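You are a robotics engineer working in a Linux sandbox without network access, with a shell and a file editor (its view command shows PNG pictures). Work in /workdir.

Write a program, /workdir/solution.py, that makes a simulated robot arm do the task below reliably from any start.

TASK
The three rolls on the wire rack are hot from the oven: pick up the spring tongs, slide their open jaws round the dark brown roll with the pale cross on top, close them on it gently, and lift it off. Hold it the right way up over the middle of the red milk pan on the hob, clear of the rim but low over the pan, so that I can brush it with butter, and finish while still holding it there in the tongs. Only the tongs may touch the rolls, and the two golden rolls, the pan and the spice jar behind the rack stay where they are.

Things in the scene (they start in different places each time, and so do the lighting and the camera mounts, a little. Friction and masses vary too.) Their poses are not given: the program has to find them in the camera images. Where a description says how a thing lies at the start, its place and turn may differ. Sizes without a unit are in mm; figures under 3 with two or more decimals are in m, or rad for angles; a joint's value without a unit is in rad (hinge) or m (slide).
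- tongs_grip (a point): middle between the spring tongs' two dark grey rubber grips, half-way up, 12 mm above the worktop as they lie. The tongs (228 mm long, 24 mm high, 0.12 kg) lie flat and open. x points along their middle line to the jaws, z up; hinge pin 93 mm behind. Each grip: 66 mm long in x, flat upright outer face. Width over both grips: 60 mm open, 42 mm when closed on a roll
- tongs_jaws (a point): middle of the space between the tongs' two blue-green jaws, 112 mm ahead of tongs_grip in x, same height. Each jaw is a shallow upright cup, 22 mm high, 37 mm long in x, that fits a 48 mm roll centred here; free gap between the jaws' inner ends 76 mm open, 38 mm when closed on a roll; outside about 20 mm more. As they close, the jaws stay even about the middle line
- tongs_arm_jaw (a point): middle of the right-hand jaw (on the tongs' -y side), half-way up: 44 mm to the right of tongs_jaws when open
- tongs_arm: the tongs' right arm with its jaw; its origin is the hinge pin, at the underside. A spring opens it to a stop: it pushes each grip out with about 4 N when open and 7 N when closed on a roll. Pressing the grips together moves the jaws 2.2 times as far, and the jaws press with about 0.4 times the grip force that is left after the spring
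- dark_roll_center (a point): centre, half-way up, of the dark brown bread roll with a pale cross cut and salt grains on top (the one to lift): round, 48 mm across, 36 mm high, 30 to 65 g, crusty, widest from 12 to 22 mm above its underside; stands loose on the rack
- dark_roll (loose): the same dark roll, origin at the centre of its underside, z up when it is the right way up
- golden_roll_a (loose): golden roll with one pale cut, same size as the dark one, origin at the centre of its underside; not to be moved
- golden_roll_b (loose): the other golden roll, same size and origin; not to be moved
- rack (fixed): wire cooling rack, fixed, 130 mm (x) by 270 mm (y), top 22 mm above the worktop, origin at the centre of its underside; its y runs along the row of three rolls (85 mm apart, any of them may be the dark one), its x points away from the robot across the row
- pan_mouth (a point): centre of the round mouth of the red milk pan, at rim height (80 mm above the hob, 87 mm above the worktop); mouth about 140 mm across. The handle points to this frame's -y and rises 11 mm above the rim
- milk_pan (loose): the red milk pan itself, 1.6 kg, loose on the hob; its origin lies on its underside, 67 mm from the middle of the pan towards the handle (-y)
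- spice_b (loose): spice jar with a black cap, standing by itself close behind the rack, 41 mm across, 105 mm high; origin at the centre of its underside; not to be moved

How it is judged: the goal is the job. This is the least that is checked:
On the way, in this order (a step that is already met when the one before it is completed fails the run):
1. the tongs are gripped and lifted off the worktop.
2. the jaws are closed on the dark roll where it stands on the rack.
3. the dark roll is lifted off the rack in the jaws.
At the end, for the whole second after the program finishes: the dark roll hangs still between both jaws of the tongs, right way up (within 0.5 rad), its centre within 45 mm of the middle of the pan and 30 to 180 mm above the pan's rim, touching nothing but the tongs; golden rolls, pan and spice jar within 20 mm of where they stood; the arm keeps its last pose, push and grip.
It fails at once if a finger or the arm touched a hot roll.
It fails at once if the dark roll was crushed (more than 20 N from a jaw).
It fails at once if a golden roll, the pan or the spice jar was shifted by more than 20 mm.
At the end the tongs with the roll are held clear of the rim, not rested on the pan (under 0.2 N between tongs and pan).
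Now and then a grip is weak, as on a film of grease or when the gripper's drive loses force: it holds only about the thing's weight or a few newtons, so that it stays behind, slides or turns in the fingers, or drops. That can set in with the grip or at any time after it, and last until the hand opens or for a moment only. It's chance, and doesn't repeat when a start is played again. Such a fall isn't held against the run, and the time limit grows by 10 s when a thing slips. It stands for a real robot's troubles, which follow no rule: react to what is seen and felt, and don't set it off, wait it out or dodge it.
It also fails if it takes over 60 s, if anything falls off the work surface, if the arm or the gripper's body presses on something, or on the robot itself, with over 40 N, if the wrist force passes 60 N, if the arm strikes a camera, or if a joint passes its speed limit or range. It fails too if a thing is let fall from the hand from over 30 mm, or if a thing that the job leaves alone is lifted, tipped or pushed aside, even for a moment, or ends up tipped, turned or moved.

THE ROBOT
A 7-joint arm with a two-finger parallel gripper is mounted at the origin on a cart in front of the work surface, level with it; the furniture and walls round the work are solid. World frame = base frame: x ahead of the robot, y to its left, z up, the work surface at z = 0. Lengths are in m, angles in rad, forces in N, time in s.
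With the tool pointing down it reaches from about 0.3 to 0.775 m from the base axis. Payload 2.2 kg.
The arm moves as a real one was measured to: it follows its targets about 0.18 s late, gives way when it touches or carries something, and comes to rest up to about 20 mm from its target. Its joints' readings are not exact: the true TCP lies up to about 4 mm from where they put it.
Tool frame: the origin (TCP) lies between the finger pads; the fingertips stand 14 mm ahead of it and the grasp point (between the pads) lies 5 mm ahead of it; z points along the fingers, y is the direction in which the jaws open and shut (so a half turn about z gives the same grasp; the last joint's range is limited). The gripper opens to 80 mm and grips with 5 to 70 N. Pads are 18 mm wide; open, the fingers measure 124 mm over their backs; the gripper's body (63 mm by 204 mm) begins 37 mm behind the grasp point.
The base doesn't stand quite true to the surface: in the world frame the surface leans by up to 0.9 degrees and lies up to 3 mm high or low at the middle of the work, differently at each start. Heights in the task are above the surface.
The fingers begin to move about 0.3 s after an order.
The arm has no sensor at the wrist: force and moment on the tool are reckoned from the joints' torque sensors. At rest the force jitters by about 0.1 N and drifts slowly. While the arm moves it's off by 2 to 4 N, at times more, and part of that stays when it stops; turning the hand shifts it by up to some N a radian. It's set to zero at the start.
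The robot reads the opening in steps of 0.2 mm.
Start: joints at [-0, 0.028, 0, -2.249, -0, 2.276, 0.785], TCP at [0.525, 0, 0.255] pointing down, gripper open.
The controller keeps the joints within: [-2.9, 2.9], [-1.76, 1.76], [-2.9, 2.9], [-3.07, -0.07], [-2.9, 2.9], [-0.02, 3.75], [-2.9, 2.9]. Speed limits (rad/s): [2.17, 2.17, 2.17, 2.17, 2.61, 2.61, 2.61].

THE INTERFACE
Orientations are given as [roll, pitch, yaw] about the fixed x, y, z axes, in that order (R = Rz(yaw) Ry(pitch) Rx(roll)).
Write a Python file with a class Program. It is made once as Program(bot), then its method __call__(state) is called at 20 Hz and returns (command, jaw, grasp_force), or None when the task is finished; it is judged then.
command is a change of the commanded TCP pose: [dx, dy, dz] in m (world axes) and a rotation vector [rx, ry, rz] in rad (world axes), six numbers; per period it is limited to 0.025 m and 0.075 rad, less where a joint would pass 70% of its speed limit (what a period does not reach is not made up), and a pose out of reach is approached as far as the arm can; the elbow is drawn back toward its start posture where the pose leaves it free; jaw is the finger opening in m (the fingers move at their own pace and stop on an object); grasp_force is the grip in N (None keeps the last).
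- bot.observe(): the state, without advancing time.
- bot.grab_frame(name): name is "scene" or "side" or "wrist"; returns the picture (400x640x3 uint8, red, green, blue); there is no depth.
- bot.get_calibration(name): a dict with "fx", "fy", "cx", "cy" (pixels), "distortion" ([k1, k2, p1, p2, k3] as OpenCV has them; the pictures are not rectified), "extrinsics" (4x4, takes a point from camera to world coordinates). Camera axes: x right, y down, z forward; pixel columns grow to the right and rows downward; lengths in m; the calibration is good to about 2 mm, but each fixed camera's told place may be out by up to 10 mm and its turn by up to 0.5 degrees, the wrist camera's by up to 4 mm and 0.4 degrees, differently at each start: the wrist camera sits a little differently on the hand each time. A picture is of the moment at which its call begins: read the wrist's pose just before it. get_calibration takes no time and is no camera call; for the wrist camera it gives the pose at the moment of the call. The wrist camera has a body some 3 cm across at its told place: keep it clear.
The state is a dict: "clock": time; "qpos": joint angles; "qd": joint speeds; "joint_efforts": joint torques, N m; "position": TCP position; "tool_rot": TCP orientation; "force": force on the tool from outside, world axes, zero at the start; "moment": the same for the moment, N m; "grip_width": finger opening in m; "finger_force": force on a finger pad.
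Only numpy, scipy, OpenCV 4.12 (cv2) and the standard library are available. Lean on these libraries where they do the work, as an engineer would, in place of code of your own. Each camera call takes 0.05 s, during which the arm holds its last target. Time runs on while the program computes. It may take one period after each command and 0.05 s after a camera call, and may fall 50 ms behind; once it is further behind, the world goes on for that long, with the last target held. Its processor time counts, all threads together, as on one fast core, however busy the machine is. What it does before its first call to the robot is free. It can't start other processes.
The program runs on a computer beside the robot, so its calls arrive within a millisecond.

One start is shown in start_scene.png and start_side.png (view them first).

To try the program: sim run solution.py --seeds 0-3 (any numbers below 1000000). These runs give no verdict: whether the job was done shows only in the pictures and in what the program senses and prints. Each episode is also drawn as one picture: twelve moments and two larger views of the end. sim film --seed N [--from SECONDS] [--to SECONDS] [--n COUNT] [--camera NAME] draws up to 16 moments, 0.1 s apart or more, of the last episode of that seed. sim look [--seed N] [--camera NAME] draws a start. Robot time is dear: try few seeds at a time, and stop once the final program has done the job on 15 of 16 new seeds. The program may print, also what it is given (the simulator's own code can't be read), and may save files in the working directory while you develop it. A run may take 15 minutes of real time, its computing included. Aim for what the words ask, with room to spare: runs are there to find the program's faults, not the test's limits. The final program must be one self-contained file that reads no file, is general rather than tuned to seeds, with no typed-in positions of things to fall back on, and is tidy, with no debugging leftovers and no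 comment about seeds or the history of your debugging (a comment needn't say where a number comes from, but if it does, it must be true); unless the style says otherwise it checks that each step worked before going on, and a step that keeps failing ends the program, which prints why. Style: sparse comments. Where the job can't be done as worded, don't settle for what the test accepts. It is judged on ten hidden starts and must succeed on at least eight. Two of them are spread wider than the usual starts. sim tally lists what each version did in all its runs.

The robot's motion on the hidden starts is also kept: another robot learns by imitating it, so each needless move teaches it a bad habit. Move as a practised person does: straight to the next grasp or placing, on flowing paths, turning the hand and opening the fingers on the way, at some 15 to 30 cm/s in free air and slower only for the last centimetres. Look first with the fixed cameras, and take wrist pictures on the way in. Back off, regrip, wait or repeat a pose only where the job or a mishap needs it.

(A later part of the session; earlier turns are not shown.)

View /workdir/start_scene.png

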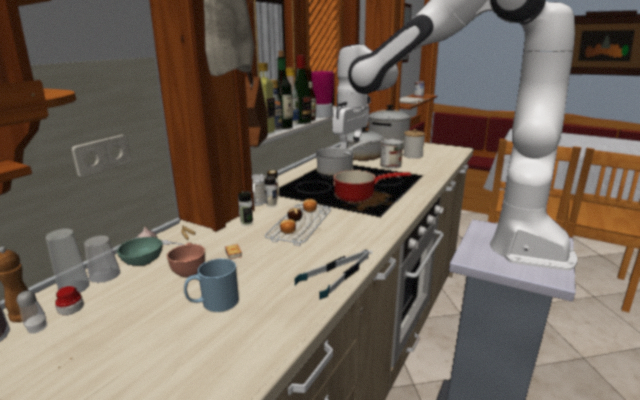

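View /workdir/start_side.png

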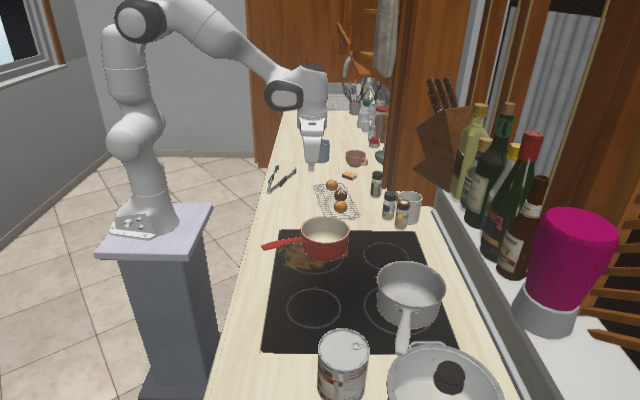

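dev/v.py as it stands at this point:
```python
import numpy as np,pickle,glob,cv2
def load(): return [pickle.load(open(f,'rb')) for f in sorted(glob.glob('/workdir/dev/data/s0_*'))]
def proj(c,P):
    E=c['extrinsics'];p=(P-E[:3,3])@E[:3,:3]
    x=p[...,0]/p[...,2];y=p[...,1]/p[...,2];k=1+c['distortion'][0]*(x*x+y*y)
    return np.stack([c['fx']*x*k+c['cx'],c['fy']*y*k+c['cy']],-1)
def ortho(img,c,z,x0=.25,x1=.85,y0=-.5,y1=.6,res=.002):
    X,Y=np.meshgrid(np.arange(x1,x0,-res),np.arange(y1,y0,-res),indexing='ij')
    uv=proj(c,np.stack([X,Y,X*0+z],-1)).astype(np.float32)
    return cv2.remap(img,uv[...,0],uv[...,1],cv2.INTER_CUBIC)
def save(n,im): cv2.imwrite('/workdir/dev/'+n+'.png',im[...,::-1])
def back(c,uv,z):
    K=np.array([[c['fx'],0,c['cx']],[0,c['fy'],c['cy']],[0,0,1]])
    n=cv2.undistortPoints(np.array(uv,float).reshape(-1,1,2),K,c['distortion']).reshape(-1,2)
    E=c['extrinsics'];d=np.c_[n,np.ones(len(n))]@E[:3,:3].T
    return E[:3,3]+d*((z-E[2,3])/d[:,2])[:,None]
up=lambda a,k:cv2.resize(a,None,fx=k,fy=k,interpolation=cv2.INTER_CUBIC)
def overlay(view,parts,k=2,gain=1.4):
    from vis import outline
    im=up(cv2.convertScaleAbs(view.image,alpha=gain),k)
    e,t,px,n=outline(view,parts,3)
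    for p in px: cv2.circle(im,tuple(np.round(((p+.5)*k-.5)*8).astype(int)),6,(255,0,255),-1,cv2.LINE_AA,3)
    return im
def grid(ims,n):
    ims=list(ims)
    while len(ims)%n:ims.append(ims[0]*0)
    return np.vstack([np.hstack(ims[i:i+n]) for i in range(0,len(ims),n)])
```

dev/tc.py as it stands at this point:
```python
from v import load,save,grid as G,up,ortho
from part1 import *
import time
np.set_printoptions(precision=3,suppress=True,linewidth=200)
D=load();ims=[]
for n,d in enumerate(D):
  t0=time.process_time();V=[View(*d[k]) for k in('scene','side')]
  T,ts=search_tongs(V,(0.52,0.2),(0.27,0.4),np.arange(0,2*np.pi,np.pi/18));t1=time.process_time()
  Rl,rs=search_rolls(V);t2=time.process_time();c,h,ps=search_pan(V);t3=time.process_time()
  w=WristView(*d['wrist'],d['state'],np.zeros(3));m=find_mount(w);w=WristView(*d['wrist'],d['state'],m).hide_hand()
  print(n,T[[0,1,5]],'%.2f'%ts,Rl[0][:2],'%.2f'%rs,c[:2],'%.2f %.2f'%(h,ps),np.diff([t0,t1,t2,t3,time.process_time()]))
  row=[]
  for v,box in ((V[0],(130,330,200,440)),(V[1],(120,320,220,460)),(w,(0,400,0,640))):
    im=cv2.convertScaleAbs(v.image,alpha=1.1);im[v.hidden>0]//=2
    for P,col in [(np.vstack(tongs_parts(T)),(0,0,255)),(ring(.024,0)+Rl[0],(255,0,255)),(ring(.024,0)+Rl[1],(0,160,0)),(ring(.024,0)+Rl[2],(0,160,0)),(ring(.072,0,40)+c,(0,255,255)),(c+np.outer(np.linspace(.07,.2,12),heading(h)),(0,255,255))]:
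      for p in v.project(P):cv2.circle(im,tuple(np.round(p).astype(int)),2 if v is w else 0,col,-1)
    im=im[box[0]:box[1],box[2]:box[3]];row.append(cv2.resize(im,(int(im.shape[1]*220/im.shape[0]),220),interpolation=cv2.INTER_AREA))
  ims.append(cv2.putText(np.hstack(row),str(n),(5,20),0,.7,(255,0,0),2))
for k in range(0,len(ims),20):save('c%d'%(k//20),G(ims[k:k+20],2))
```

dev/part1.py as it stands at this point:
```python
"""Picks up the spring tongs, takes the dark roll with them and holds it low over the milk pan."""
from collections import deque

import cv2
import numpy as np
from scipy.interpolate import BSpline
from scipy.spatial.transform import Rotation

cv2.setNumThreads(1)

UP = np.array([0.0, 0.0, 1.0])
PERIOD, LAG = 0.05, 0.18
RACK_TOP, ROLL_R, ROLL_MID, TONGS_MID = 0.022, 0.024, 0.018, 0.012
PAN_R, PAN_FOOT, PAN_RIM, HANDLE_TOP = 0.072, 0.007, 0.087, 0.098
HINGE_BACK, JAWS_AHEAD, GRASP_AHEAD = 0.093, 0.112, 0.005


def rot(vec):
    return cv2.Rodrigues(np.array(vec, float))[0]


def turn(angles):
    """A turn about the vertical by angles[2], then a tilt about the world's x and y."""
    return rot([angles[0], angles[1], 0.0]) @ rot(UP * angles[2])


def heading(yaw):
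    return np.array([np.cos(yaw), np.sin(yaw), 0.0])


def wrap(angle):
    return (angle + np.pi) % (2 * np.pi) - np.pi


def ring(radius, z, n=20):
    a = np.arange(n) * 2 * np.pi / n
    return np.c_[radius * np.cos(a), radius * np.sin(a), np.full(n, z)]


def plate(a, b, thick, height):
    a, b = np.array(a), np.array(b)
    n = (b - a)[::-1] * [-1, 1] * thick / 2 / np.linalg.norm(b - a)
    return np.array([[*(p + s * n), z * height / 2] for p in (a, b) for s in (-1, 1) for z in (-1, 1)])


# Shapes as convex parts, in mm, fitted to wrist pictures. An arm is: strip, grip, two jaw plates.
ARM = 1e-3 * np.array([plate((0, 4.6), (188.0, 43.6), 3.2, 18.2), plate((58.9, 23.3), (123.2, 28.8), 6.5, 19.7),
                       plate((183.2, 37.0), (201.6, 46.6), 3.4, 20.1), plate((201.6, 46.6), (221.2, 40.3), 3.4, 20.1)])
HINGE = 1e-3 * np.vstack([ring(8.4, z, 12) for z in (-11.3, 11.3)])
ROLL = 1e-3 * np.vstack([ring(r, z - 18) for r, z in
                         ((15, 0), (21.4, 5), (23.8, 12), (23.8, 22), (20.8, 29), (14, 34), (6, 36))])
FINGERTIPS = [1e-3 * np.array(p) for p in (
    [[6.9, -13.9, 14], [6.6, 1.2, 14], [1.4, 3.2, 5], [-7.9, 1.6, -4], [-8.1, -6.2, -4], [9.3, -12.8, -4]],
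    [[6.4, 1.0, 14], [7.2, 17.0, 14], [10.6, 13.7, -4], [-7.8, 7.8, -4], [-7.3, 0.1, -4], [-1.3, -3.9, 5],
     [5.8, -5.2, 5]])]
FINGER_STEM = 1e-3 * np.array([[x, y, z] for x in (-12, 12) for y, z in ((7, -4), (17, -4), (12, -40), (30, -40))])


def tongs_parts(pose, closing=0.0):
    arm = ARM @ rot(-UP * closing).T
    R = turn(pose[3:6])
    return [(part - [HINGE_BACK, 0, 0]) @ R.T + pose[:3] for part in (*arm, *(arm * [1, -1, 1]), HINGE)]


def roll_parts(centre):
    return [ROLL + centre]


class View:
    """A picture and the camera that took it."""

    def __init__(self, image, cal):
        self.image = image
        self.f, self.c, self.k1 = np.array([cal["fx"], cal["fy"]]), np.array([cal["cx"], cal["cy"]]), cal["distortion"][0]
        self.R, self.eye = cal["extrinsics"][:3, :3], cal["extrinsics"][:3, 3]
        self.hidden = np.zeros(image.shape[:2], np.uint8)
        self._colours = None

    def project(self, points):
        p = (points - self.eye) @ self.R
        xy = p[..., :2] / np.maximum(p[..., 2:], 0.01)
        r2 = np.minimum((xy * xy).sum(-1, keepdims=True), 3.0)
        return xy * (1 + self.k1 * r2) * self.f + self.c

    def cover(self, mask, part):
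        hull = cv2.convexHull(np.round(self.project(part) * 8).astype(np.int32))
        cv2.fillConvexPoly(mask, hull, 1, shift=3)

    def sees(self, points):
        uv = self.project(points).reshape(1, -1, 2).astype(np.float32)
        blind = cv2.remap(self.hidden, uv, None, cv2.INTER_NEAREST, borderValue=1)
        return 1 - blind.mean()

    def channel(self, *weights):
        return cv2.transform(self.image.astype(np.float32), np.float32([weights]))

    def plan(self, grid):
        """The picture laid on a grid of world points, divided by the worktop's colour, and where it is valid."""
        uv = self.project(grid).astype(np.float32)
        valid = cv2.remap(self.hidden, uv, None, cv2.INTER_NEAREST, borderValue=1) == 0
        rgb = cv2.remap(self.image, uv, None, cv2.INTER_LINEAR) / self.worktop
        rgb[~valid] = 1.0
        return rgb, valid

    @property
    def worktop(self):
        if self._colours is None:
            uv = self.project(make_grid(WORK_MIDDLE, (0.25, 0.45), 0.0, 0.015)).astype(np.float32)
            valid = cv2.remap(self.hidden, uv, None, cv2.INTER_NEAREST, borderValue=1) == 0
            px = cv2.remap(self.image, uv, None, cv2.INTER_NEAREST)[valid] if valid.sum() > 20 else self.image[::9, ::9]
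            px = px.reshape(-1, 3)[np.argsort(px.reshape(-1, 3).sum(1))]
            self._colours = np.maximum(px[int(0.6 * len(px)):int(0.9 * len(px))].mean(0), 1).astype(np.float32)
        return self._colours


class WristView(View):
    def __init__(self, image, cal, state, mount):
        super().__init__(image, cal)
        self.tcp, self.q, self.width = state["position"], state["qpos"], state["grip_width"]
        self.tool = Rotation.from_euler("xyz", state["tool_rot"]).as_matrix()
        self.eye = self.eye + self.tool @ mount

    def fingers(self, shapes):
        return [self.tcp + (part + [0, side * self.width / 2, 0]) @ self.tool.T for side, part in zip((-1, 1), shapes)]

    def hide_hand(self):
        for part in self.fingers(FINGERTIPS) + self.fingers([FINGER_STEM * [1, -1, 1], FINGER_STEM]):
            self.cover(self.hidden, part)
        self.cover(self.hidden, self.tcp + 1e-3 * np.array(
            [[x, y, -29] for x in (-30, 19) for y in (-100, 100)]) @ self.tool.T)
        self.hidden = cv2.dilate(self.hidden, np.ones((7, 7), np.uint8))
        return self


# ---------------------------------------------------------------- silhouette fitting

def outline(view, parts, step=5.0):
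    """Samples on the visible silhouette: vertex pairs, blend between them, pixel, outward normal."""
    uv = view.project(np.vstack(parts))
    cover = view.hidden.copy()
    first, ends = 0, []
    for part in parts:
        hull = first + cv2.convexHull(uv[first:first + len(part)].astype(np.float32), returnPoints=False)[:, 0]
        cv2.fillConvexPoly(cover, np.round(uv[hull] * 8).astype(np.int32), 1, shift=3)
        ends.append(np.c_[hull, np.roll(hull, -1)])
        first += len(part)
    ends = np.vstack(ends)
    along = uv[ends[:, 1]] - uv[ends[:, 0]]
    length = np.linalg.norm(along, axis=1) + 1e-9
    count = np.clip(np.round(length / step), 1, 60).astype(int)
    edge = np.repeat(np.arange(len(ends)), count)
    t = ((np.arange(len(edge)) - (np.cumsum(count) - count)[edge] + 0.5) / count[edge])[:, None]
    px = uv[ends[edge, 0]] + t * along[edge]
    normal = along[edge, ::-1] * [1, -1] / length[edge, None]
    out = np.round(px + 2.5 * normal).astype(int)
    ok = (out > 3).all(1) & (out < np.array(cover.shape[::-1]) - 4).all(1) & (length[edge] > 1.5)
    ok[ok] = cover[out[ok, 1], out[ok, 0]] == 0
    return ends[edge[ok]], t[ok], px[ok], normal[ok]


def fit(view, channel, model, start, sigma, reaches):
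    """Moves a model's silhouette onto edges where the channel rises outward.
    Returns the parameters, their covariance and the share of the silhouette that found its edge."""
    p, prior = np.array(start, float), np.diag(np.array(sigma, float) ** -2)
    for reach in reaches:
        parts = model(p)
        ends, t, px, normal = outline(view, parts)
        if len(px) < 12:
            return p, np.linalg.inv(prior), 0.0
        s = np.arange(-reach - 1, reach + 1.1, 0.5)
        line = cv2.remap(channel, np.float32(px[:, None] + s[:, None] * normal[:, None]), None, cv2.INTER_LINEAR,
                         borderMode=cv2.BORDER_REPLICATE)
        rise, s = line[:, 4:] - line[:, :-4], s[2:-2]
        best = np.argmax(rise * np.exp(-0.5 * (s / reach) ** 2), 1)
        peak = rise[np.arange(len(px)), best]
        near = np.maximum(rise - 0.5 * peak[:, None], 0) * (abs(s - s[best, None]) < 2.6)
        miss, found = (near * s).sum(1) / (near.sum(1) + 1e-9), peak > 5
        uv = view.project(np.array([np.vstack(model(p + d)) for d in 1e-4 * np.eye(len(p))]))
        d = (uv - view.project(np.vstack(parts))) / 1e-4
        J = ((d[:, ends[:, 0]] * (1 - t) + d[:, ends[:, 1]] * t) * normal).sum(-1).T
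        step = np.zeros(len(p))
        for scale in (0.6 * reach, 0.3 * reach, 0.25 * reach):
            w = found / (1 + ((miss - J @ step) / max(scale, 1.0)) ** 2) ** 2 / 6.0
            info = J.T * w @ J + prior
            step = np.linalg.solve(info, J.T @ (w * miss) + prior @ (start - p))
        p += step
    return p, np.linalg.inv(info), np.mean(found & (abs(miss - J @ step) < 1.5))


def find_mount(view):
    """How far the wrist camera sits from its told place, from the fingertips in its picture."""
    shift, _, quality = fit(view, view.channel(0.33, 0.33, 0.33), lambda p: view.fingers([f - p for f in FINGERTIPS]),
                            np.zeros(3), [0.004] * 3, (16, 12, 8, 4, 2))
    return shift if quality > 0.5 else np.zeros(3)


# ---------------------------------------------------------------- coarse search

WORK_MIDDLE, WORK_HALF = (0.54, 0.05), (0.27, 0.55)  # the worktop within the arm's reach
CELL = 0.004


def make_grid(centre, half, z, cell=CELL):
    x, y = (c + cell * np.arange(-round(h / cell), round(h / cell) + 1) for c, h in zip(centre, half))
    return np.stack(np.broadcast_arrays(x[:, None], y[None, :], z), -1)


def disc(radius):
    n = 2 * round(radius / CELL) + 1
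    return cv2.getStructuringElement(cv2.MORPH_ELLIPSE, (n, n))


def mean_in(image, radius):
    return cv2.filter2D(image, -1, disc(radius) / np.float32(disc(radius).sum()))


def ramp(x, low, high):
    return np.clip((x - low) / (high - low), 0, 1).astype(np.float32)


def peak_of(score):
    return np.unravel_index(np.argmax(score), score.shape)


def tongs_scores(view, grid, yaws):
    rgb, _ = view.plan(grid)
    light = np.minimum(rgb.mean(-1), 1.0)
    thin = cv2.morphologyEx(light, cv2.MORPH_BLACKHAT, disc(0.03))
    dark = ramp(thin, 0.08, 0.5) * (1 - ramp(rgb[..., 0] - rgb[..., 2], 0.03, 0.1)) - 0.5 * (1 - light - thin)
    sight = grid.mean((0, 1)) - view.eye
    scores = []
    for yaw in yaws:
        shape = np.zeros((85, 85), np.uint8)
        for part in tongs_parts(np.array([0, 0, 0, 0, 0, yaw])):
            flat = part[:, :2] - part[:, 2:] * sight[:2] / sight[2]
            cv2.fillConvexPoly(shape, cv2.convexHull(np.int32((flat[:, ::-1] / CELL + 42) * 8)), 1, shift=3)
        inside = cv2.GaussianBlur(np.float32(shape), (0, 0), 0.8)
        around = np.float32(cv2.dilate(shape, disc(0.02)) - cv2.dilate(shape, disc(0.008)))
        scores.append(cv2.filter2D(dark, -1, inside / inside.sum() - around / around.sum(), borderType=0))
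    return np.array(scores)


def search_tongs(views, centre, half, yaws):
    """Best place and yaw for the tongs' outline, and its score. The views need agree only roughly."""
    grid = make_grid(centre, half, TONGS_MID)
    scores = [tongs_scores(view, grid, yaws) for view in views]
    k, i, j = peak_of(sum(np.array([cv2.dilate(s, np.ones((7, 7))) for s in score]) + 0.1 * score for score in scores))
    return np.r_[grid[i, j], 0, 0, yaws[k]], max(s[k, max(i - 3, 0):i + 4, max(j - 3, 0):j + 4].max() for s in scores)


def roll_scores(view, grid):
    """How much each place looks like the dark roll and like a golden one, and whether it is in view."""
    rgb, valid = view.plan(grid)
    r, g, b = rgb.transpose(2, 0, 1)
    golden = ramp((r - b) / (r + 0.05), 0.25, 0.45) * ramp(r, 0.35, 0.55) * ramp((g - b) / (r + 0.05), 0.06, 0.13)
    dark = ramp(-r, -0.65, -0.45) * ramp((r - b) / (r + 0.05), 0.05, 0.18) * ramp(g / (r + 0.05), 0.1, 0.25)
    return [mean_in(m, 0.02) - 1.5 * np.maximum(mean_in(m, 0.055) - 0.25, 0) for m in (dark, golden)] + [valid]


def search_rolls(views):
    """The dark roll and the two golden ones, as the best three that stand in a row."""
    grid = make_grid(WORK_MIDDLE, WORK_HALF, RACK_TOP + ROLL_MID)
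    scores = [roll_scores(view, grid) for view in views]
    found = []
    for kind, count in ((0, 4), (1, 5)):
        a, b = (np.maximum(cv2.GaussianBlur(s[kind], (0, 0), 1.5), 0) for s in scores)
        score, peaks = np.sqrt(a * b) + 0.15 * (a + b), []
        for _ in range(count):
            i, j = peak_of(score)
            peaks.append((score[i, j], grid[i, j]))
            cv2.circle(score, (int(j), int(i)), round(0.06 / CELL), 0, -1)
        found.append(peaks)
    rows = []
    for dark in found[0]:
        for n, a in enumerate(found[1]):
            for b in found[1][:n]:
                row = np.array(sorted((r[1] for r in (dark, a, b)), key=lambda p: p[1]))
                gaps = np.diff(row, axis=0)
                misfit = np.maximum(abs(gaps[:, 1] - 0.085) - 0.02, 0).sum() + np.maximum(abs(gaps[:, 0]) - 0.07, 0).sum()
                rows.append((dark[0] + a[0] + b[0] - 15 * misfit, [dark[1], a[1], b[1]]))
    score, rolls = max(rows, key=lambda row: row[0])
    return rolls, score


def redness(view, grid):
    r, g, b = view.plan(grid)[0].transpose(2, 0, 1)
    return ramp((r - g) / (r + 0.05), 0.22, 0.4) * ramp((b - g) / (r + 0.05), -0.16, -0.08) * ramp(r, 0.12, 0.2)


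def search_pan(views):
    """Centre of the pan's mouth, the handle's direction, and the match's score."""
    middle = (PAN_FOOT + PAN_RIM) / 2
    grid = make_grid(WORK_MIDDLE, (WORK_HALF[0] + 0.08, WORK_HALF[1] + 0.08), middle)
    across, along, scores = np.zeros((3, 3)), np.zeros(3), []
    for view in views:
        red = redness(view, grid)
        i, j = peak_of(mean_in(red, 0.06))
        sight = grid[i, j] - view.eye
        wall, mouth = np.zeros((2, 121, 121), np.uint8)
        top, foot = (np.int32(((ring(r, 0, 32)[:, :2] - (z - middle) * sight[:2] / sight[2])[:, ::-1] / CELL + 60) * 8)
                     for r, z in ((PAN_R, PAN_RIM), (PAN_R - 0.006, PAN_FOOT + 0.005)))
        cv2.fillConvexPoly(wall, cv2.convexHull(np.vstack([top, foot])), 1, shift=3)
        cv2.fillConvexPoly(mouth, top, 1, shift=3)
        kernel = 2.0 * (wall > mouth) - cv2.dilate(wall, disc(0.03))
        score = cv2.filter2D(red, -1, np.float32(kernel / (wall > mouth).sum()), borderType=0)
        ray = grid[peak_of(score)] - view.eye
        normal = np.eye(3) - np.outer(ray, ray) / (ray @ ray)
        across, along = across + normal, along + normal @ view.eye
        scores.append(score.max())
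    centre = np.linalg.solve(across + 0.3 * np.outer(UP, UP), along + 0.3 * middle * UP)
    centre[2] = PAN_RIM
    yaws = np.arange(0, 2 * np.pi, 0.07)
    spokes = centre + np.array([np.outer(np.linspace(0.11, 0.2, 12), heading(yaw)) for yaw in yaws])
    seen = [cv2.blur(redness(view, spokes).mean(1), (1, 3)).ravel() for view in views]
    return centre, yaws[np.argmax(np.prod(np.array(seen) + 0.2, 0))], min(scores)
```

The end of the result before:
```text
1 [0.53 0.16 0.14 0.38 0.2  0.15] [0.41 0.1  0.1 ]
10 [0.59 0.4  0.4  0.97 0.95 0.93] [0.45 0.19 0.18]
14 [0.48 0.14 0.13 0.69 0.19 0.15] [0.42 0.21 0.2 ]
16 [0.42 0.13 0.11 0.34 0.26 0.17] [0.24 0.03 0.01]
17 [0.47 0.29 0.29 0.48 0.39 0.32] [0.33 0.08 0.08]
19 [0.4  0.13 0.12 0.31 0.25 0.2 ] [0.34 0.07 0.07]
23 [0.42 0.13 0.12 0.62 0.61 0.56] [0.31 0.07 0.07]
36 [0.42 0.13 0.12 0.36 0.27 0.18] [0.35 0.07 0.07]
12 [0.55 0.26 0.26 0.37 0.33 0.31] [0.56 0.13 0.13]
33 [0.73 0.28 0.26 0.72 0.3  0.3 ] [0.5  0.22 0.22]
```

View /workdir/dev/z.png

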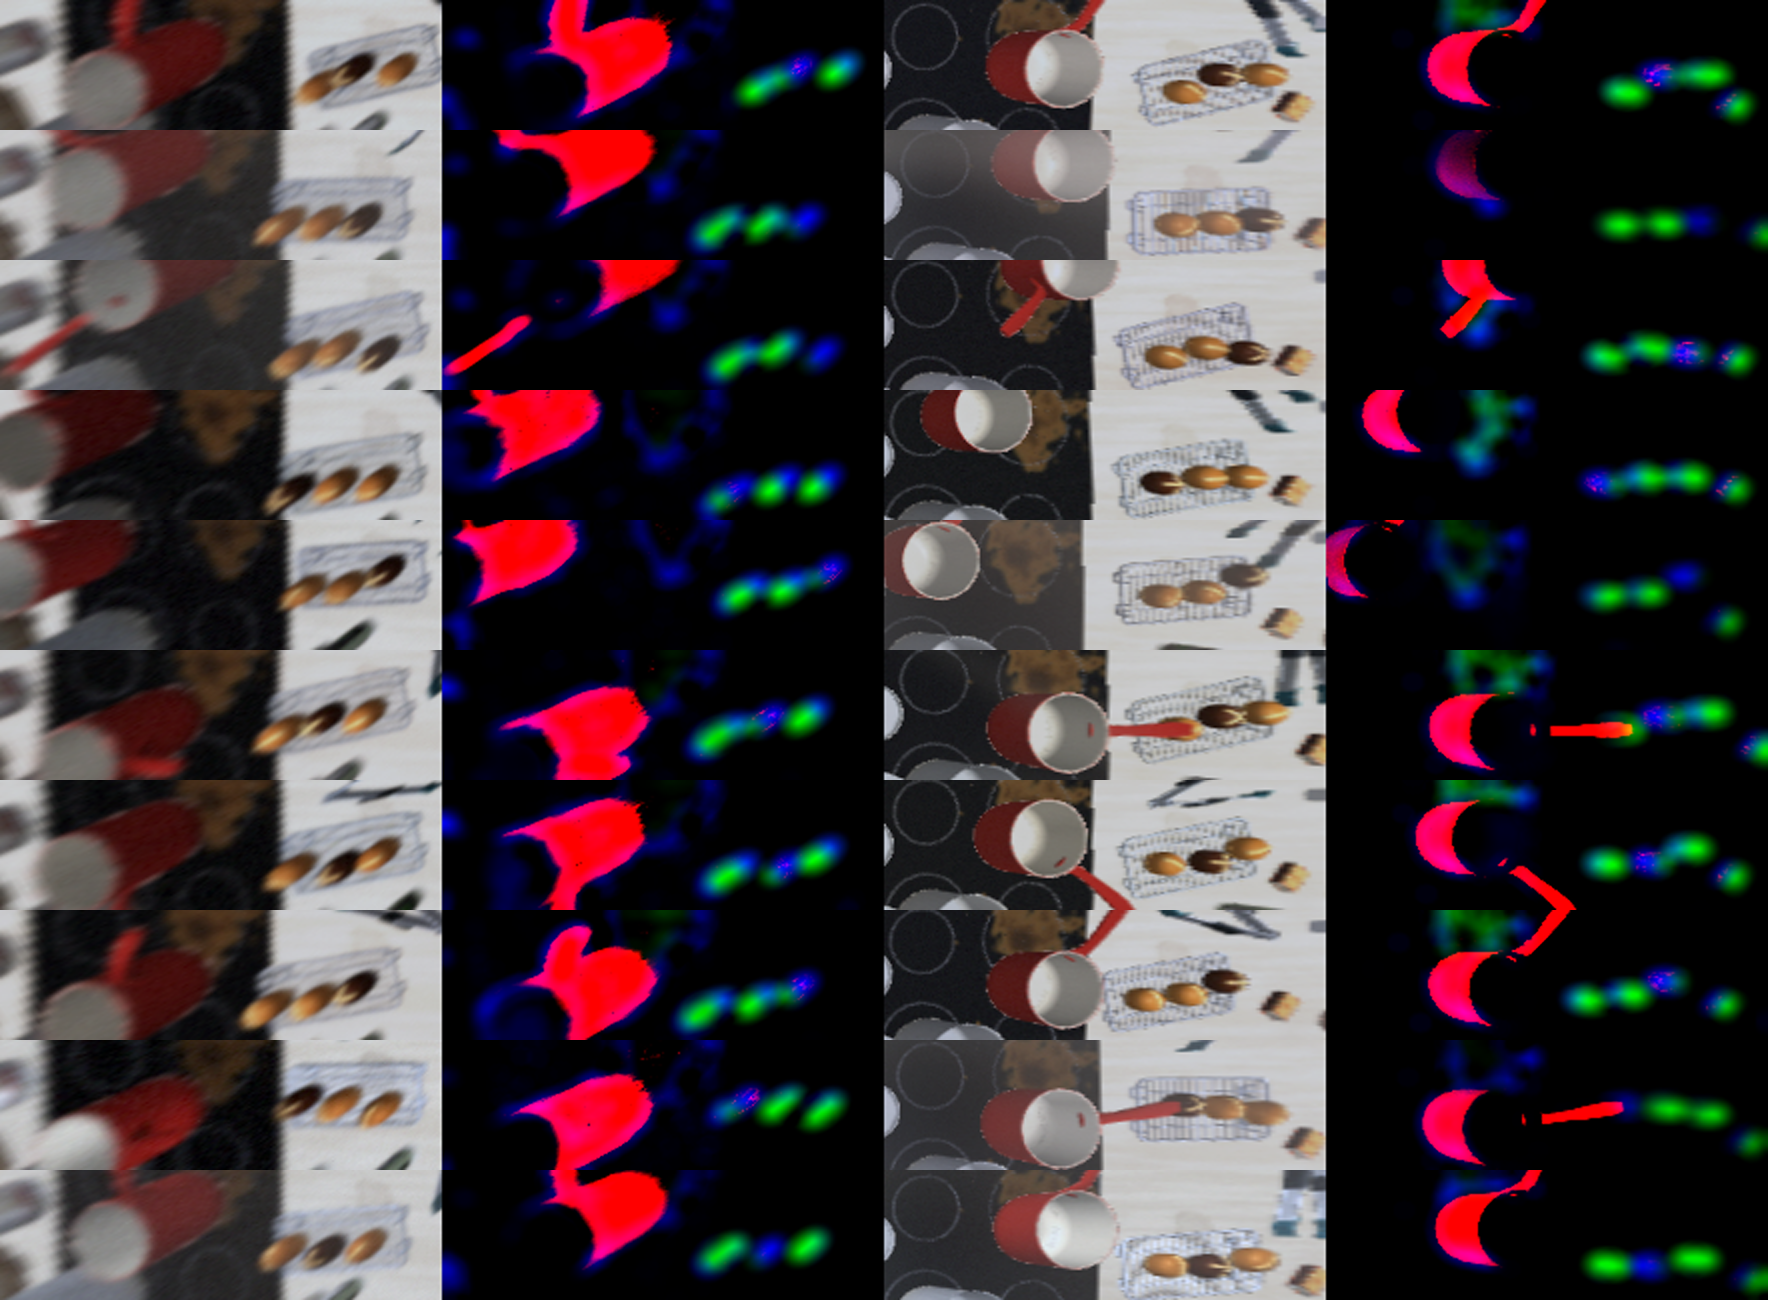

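```bash
cd /workdir/dev; python3 - <<'E'
s=open('part1.py').read()
s=s.replace('CELL = 0.004','CELL = 0.006')
a=s.index('def tongs_scores');b=s.index('def search_rolls')
s=s[:a]+'''def footprint(parts, sight, size):
    """The parts' outline on the grid's plane, as seen along the line of sight."""
    shape = np.zeros((2 * size + 1,) * 2, np.uint8)
    for part in parts:
        flat = part[:, :2] - part[:, 2:] * sight[:2] / sight[2]
        cv2.fillConvexPoly(shape, cv2.convexHull(np.int32((flat[:, ::-1] / CELL + size) * 8)), 1, shift=3)
    return shape


def tongs_scores(view, grid, yaws):
    rgb, _ = view.plan(grid)
    light = np.minimum(rgb.mean(-1), 1.0)
    thin = cv2.morphologyEx(light, cv2.MORPH_BLACKHAT, disc(0.03))
    dark = ramp(thin, 0.08, 0.5) * (1 - ramp(rgb[..., 0] - rgb[..., 2], 0.03, 0.1)) - 0.5 * (1 - light - thin)
    scores = []
    for yaw in yaws:
        shape = footprint(tongs_parts(np.array([0, 0, 0, 0, 0, yaw])), grid.mean((0, 1)) - view.eye, 28)
        around = np.float32(cv2.dilate(shape, disc(0.02)) - cv2.dilate(shape, disc(0.006)))
        kernel = shape / np.float32(shape.sum()) - around / around.sum()
        scores.append(cv2.matchTemplate(np.pad(dark, 28), kernel, cv2.TM_CCORR))
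    return np.array(scores)


def search_tongs(views, centre, half, yaws):
    """Best place and yaw for the tongs' outline, and its score. The views need agree only roughly."""
    grid = make_grid(centre, half, TONGS_MID)
    scores = [tongs_scores(view, grid, yaws) for view in views]
    total = sum(np.array([cv2.dilate(s, np.ones((5, 5))) for s in score]) + 0.1 * score for score in scores)
    k, i, j = peak_of(total)
    return np.r_[grid[i, j], 0, 0, yaws[k]], total[k, i, j] / len(views)


def roll_scores(view, grid):
    """How much each place looks like the dark roll and like a golden one."""
    r, g, b = view.plan(grid)[0].transpose(2, 0, 1)
    golden = ramp((r - b) / (r + 0.05), 0.25, 0.45) * ramp(r, 0.25, 0.45) * ramp(g - b, 0.04, 0.1)
    dark = ramp(-r, -0.65, -0.45) * ramp((r - g) / (r + 0.05), 0.04, 0.14) * ramp(b - g, -0.09, -0.04)
    dark, golden = (mean_in(m, 0.02) - 1.5 * np.maximum(mean_in(m, 0.055) - 0.25, 0) for m in (dark, golden))
    return dark - 0.3 * np.maximum(golden, 0), golden


'''+s[b:]
s=s.replace('(0, 0), 1.5), 0)','(0, 0), 1.2), 0)')
a=s.index('def redness')
s=s[:a]+'''def redness(view, grid):
    r, g, b = view.plan(grid)[0].transpose(2, 0, 1)
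    return ramp(r - g, 0.06, 0.14) * ramp((b - g) / (abs(r - g) + 0.01), -0.45, -0.25)


def search_pan(views):
    """Centre of the pan's mouth, the handle's direction, and the match's score."""
    middle = (PAN_FOOT + PAN_RIM) / 2
    grid = make_grid(WORK_MIDDLE, np.add(WORK_HALF, (0.08, 0.2)), middle)
    rim, foot = ring(PAN_R, PAN_RIM - middle, 32), ring(PAN_R - 0.006, PAN_FOOT + 0.005 - middle, 32)
    across, along, scores = 0.3 * np.outer(UP, UP), 0.3 * middle * UP, []
    for view in views:
        red = redness(view, grid)
        sight = grid[peak_of(mean_in(red, 0.06))] - view.eye
        whole = footprint([np.vstack([rim, foot])], sight, 40)
        wall = whole > footprint([rim], sight, 40)
        kernel = np.float32((2.0 * wall - cv2.dilate(whole, disc(0.03))) / wall.sum())
        score = cv2.matchTemplate(np.pad(red, 40), kernel, cv2.TM_CCORR)
        ray = grid[peak_of(score)] - view.eye
        normal = np.eye(3) - np.outer(ray, ray) / (ray @ ray)
        across, along = across + normal, along + normal @ view.eye
        scores.append(score.max())
    centre = np.r_[np.linalg.solve(across, along)[:2], PAN_RIM]
    yaws = np.arange(0, 2 * np.pi, 0.07)
    spokes = centre + np.array([np.outer(np.linspace(0.11, 0.2, 12), heading(yaw)) for yaw in yaws])
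    seen = [cv2.blur(redness(view, spokes).mean(1), (1, 3)).ravel() for view in views]
    return centre, yaws[np.argmax(np.prod(np.array(seen) + 0.2, 0))], min(scores)


# ---------------------------------------------------------------- close looks with the wrist camera

WARMTH = (1.3, 0.2, -1.2)  # the worktop is warmer than steel, rubber and jaws


def measure_tongs(view, guess, rough):
    if rough:
        found, score = search_tongs([view], guess[:2], (0.17, 0.17), guess[5] + 0.09 * np.arange(-2, 3))
        if score < 0.2 or np.linalg.norm((found - guess)[:2]) > 0.07:
            return None
        guess = found
    pose, cov, quality = fit(view, view.channel(*WARMTH), tongs_parts, guess, [0.012] * 3 + [0.04, 0.04, 0.08],
                             (14, 9, 5, 3) if rough else (9, 5, 3))
    return (pose, cov) if quality > 0.55 else None


def measure_roll(view, guess, dark, radius):
    """Fits the roll that stands within the radius of the guess."""
    if radius > 0.01:
        grid = make_grid(guess[:2], (radius + 0.05,) * 2, guess[2])
        score = roll_scores(view, grid)[0 if dark else 1] * (np.linalg.norm(grid - guess, axis=-1) < radius)
        if score.max() < 0.2:
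            return None
        guess = grid[peak_of(cv2.GaussianBlur(score, (0, 0), 1.5))]
    if view.sees(ROLL + guess) < 0.7:
        return None
    centre, cov, quality = fit(view, view.channel(0, 0, 1), roll_parts, guess, [0.012] * 3,
                               (12, 7, 4, 2) if radius > 0.01 else (7, 4, 2))
    return (centre, cov) if quality > 0.7 else None


def measure_pan(view, guess):
    mouth = ring(PAN_R, 0, 48)
    if view.sees(mouth + guess) < 0.35:
        return None
    centre, cov, quality = fit(view, view.channel(0, -1, 0), lambda p: [mouth + p], guess, [0.02, 0.02, 0.004],
                               (28, 18, 10, 5, 3))
    return (centre, cov) if quality > 0.5 else None
'''
open('part1.py','w').write(s)
E
cat > tc.py <<'E'
from v import load,save,grid as G,up,ortho
from part1 import *
import time
np.set_printoptions(precision=2,suppress=True,linewidth=220)
D=load();ims=[]
def f(m,g,k=3): return '--' if m is None else str(np.round((m[0]-g)[:k]*1e3).astype(int))
for n,d in enumerate(D):
  t0=time.process_time();V=[View(*d[k]) for k in('scene','side')]
  T,ts=search_tongs(V,(0.52,0.2),(0.27,0.4),np.arange(0,2*np.pi,np.pi/18));t1=time.process_time()
  Rl,rs=search_rolls(V);t2=time.process_time();c,h,ps=search_pan(V);t3=time.process_time()
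  w=WristView(*d['wrist'],d['state'],np.zeros(3));m=find_mount(w);w=WristView(*d['wrist'],d['state'],m).hide_hand();t4=time.process_time()
  mt=measure_tongs(w,T,True) if w.sees(np.vstack(tongs_parts(T)))>.6 else None;t5=time.process_time()
  mr=[measure_roll(w,r,i==0,.045) for i,r in enumerate(Rl)];t6=time.process_time();mp=measure_pan(w,c)
  print(n,'%.2f %.2f %.2f h%.2f'%(ts,rs,ps,h),'T',f(mt,T),'R',*[f(a,b) for a,b in zip(mr,Rl)],'P',f(mp,c),np.round(np.diff([t0,t1,t2,t3,t4,t5,t6,time.process_time()])*1e3))
  im=cv2.convertScaleAbs(w.image,alpha=1.1);im[w.hidden>0]//=2
  L=[(np.vstack(tongs_parts(T)),(0,0,255)),(ring(.024,0)+Rl[0],(255,0,255)),(ring(.024,0)+Rl[1],(0,160,0)),(ring(.024,0)+Rl[2],(0,160,0)),(c+np.outer(np.linspace(.07,.2,12),heading(h)),(0,255,255))]
  if mp:L.append((ring(.072,0,40)+mp[0],(0,255,255)))
  for P,col in L:
      for p in w.project(P):cv2.circle(im,tuple(np.round(p).astype(int)),2,col,-1)
  ims.append(cv2.putText(cv2.resize(im,(384,240),interpolation=cv2.INTER_AREA),str(n),(5,230),0,.7,(255,0,0),2))
save('c0',G(ims,5))
E
OMP_NUM_THREADS=1 python3 tc.py
```

View /workdir/dev/c0.png

```text
0 0.64 2.98 0.75 h3.85 T -- R [19 -9 -1] [ 9 -5  0] [7 0 1] P [ 2 -9  1] [159.  47.  55.  17.   1.  37.   6.]
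1 0.64 0.18 0.48 h4.20 T -- R -- [-2 -5 -5] [  7 -13  -6] P -- [131.  36.  50.  12.   1.  37.  12.]
2 0.70 0.15 0.80 h4.41 T -- R -- [ 10 -30  -4] [  6 -20  -2] P -- [185.  36.  54.  11.   0.  29.   6.]
3 0.76 2.45 0.62 h2.10 T -- R -- [  8 -16  -3] [  6 -13  -2] P [0 4 3] [129.  35.  40.   7.   0.  31.   6.]
4 0.65 2.96 0.74 h3.64 T [14 -6 -4] R -- [ 7 -9  0] -- P -- [105.  32.  52.  10.  61.  35.   1.]
5 0.62 2.63 0.54 h3.36 T [ 5  2 -6] R -- [-3  1 -4] [-2 -5 -6] P [ 0 20  1] [196.  58.  63.  16.  79.  46.  11.]
6 0.65 2.82 0.76 h4.34 T [  1 -15  -2] R [ -4 -17  -1] [ -5 -20  -3] [-10 -14   0] P -- [150.  37.  44.   8.  47.  30.   0.]
7 0.56 2.64 0.73 h1.61 T -- R -- [ 18 -23  -4] [ 18 -17  -2] P -- [99. 31. 38.  6.  0. 29.  0.]
8 0.63 2.68 0.47 h4.76 T -- R -- -- [ 15 -17  -5] P [10 -9  8] [115.  33.  39.   8.   0.  22.   7.]
9 0.56 2.48 0.75 h2.52 T [ 3  4 -6] R [ 9  2 -5] [-1  2 -4] [  8 -13  -6] P [-10   5   2] [107.  32.  39.   7.  45.  30.   6.]
10 0.48 2.54 0.45 h4.20 T [ 13 -26  -2] R -- [ 10 -28  -1] [ 12 -25   0] P -- [115.  34.  44.   8.  48.  30.   7.]
11 0.75 2.75 0.75 h0.14 T -- R [18 -8 -3] [ 9 -5 -1] [ 14 -11  -5] P [ 4 -8  9] [108.  34.  43.   8.   0.  32.   7.]
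12 0.50 2.56 0.62 h1.68 T [ 13 -10 -12] R [ 17 -26  -5] [ 10 -23  -9] [  7 -21  -8] P -- [112.  32.  40.   7.  45.  32.   0.]
13 0.58 2.92 0.50 h4.97 T -- R [ 19 -18   2] -- [10 -7 -2] P -- [118.  34.  42.   8.   0.  33.   0.]
14 0.67 0.60 0.48 h3.78 T [ 15   1 -10] R -- -- -- P -- [130.  36.  44.   9.  49.  18.   8.]
15 0.61 0.39 0.76 h5.46 T [14 -9 -4] R -- -- [14 -6 -7] P [ 0 -4  0] [194.  49.  47.   8.  55.  24.   8.]
16 0.71 1.97 0.38 h4.20 T [  5  -2 -12] R -- [  4 -13  -3] [  5 -19  -1] P -- [151.  43.  47.   9.  50.  39.   9.]
17 0.55 -0.11 0.63 h2.03 T -- R -- [ 5 -5 -5] [ 5 -5 -3] P -- [115.  33.  40.   9.   0.  29.   0.]
18 0.66 2.40 0.75 h0.77 T [ 8  3 -6] R -- [ 5  0 -2] [ 6 -7 -2] P -- [123.  36.  45.   9.  49.  40.   0.]
19 0.56 2.33 0.55 h1.61 T [ 25 -27 -10] R [ 20 -23  -4] -- [ 22 -25  -6] P [  4 -15   1] [123.  36.  45.   8.  49.  34.   7.]
20 0.71 2.72 0.78 h2.03 T -- R -- [-2  5 -3] [ 5 -6 -4] P [-6  5  9] [127.  36.  47.  10.   0.  37.  12.]
21 0.61 2.48 0.50 h4.69 T -- R -- -- -- P -- [145.  38.  45.   9.   0.  23.   8.]
22 0.65 2.63 0.46 h4.06 T -- R -- [  9 -16  -3] [ 3 -4 -1] P -- [132.  36.  46.   9.   0.  35.   9.]
23 0.54 -1.20 0.73 h0.84 T [11 -3 -5] R -- -- [11 -4 -6] P [-4 -6  3] [136.  37.  46.   9.  51.  30.   7.]
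24 0.64 2.38 0.75 h1.19 T [ 16 -14  -4] R [  8 -12   1] [  9 -18   2] [ 6 -6 -2] P [-6 -2  2] [141.  43.  45.   9.  52.  34.   7.]
25 0.67 2.57 0.46 h4.27 T [ 13 -26  -6] R [ 22 -21  -3] [  9 -20  -1] [ 16 -26  -7] P -- [138.  35.  47.   9.  49.  35.   9.]
26 0.55 2.52 0.50 h4.20 T [13  7 -8] R [21 -7 -3] [ 5 -9 -2] [-2  7  0] P -- [138.  37.  45.   9.  50.  43.   9.]
27 0.57 2.57 0.52 h5.11 T -- R [  7 -16   2] [ 10 -16  -4] [ 6 -4 -1] P -- [135.  36.  44.   9.   0.  36.   8.]
28 0.62 2.20 0.47 h4.41 T [  6   1 -12] R -- [-6  3 -5] [  6 -15  -7] P -- [128.  35.  41.   8.  46.  33.   8.]
29 0.71 2.45 0.43 h4.76 T [16  0 -7] R -- [ 9 -9 -2] [ 16 -17  -3] P -- [128.  37.  41.   8.  46.  31.   7.]
30 0.58 2.54 0.60 h2.52 T -- R -- [ -1 -14   0] [  5 -22  -5] P -- [112.  33.  40.   8.   0.  32.   0.]
31 0.54 2.75 0.70 h2.59 T [13  2 -6] R -- [-3 -1 -5] [ 3 -5 -6] P -- [101.  33.  41.   7.  49.  31.   0.]
32 0.65 2.55 0.56 h2.17 T -- R -- [ 6 -2 -2] [ 16 -16  -3] P [13 19 10] [148.  38.  53.  10.   0.  40.   9.]
33 0.43 2.50 0.51 h4.13 T -- R -- [ 13 -12  -3] [ 3 -5  0] P -- [134.  44.  53.  10.   0.  38.   8.]
34 0.73 2.09 0.33 h4.97 T -- R -- [  7 -16  -5] [  4 -11   0] P -- [112.  32.  39.   6.   0.  32.   6.]
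35 0.66 2.73 0.43 h3.78 T -- R [ 18 -21  -4] [ 12 -11  -6] [ 6 -9 -3] P [6 3 4] [99. 32. 38.  8.  0. 30.  7.]
36 0.69 0.84 0.73 h2.66 T [ 20  20 -12] R -- -- [12 -1 -4] P [0 4 1] [117.  32.  42.   7.  48.  23.   5.]
37 0.63 2.29 0.45 h4.06 T -- R [23  5 -1] [ 14 -22  -4] [ 12 -11  -3] P -- [121.  32.  40.   7.   0.  30.   7.]
38 0.68 0.62 0.57 h2.66 T [ 9 -6 -8] R -- -- [ 3 -4 -3] P [ 5 15  1] [108.  33.  40.   9.  57.  27.   8.]
39 0.65 2.82 0.61 h2.10 T [ 9 -5 -2] R [  4 -13   0] [ 2 -9  1] [ 4 -9 -1] P [5 4 4] [128.  33.  42.   7.  50.  36.   7.]
```

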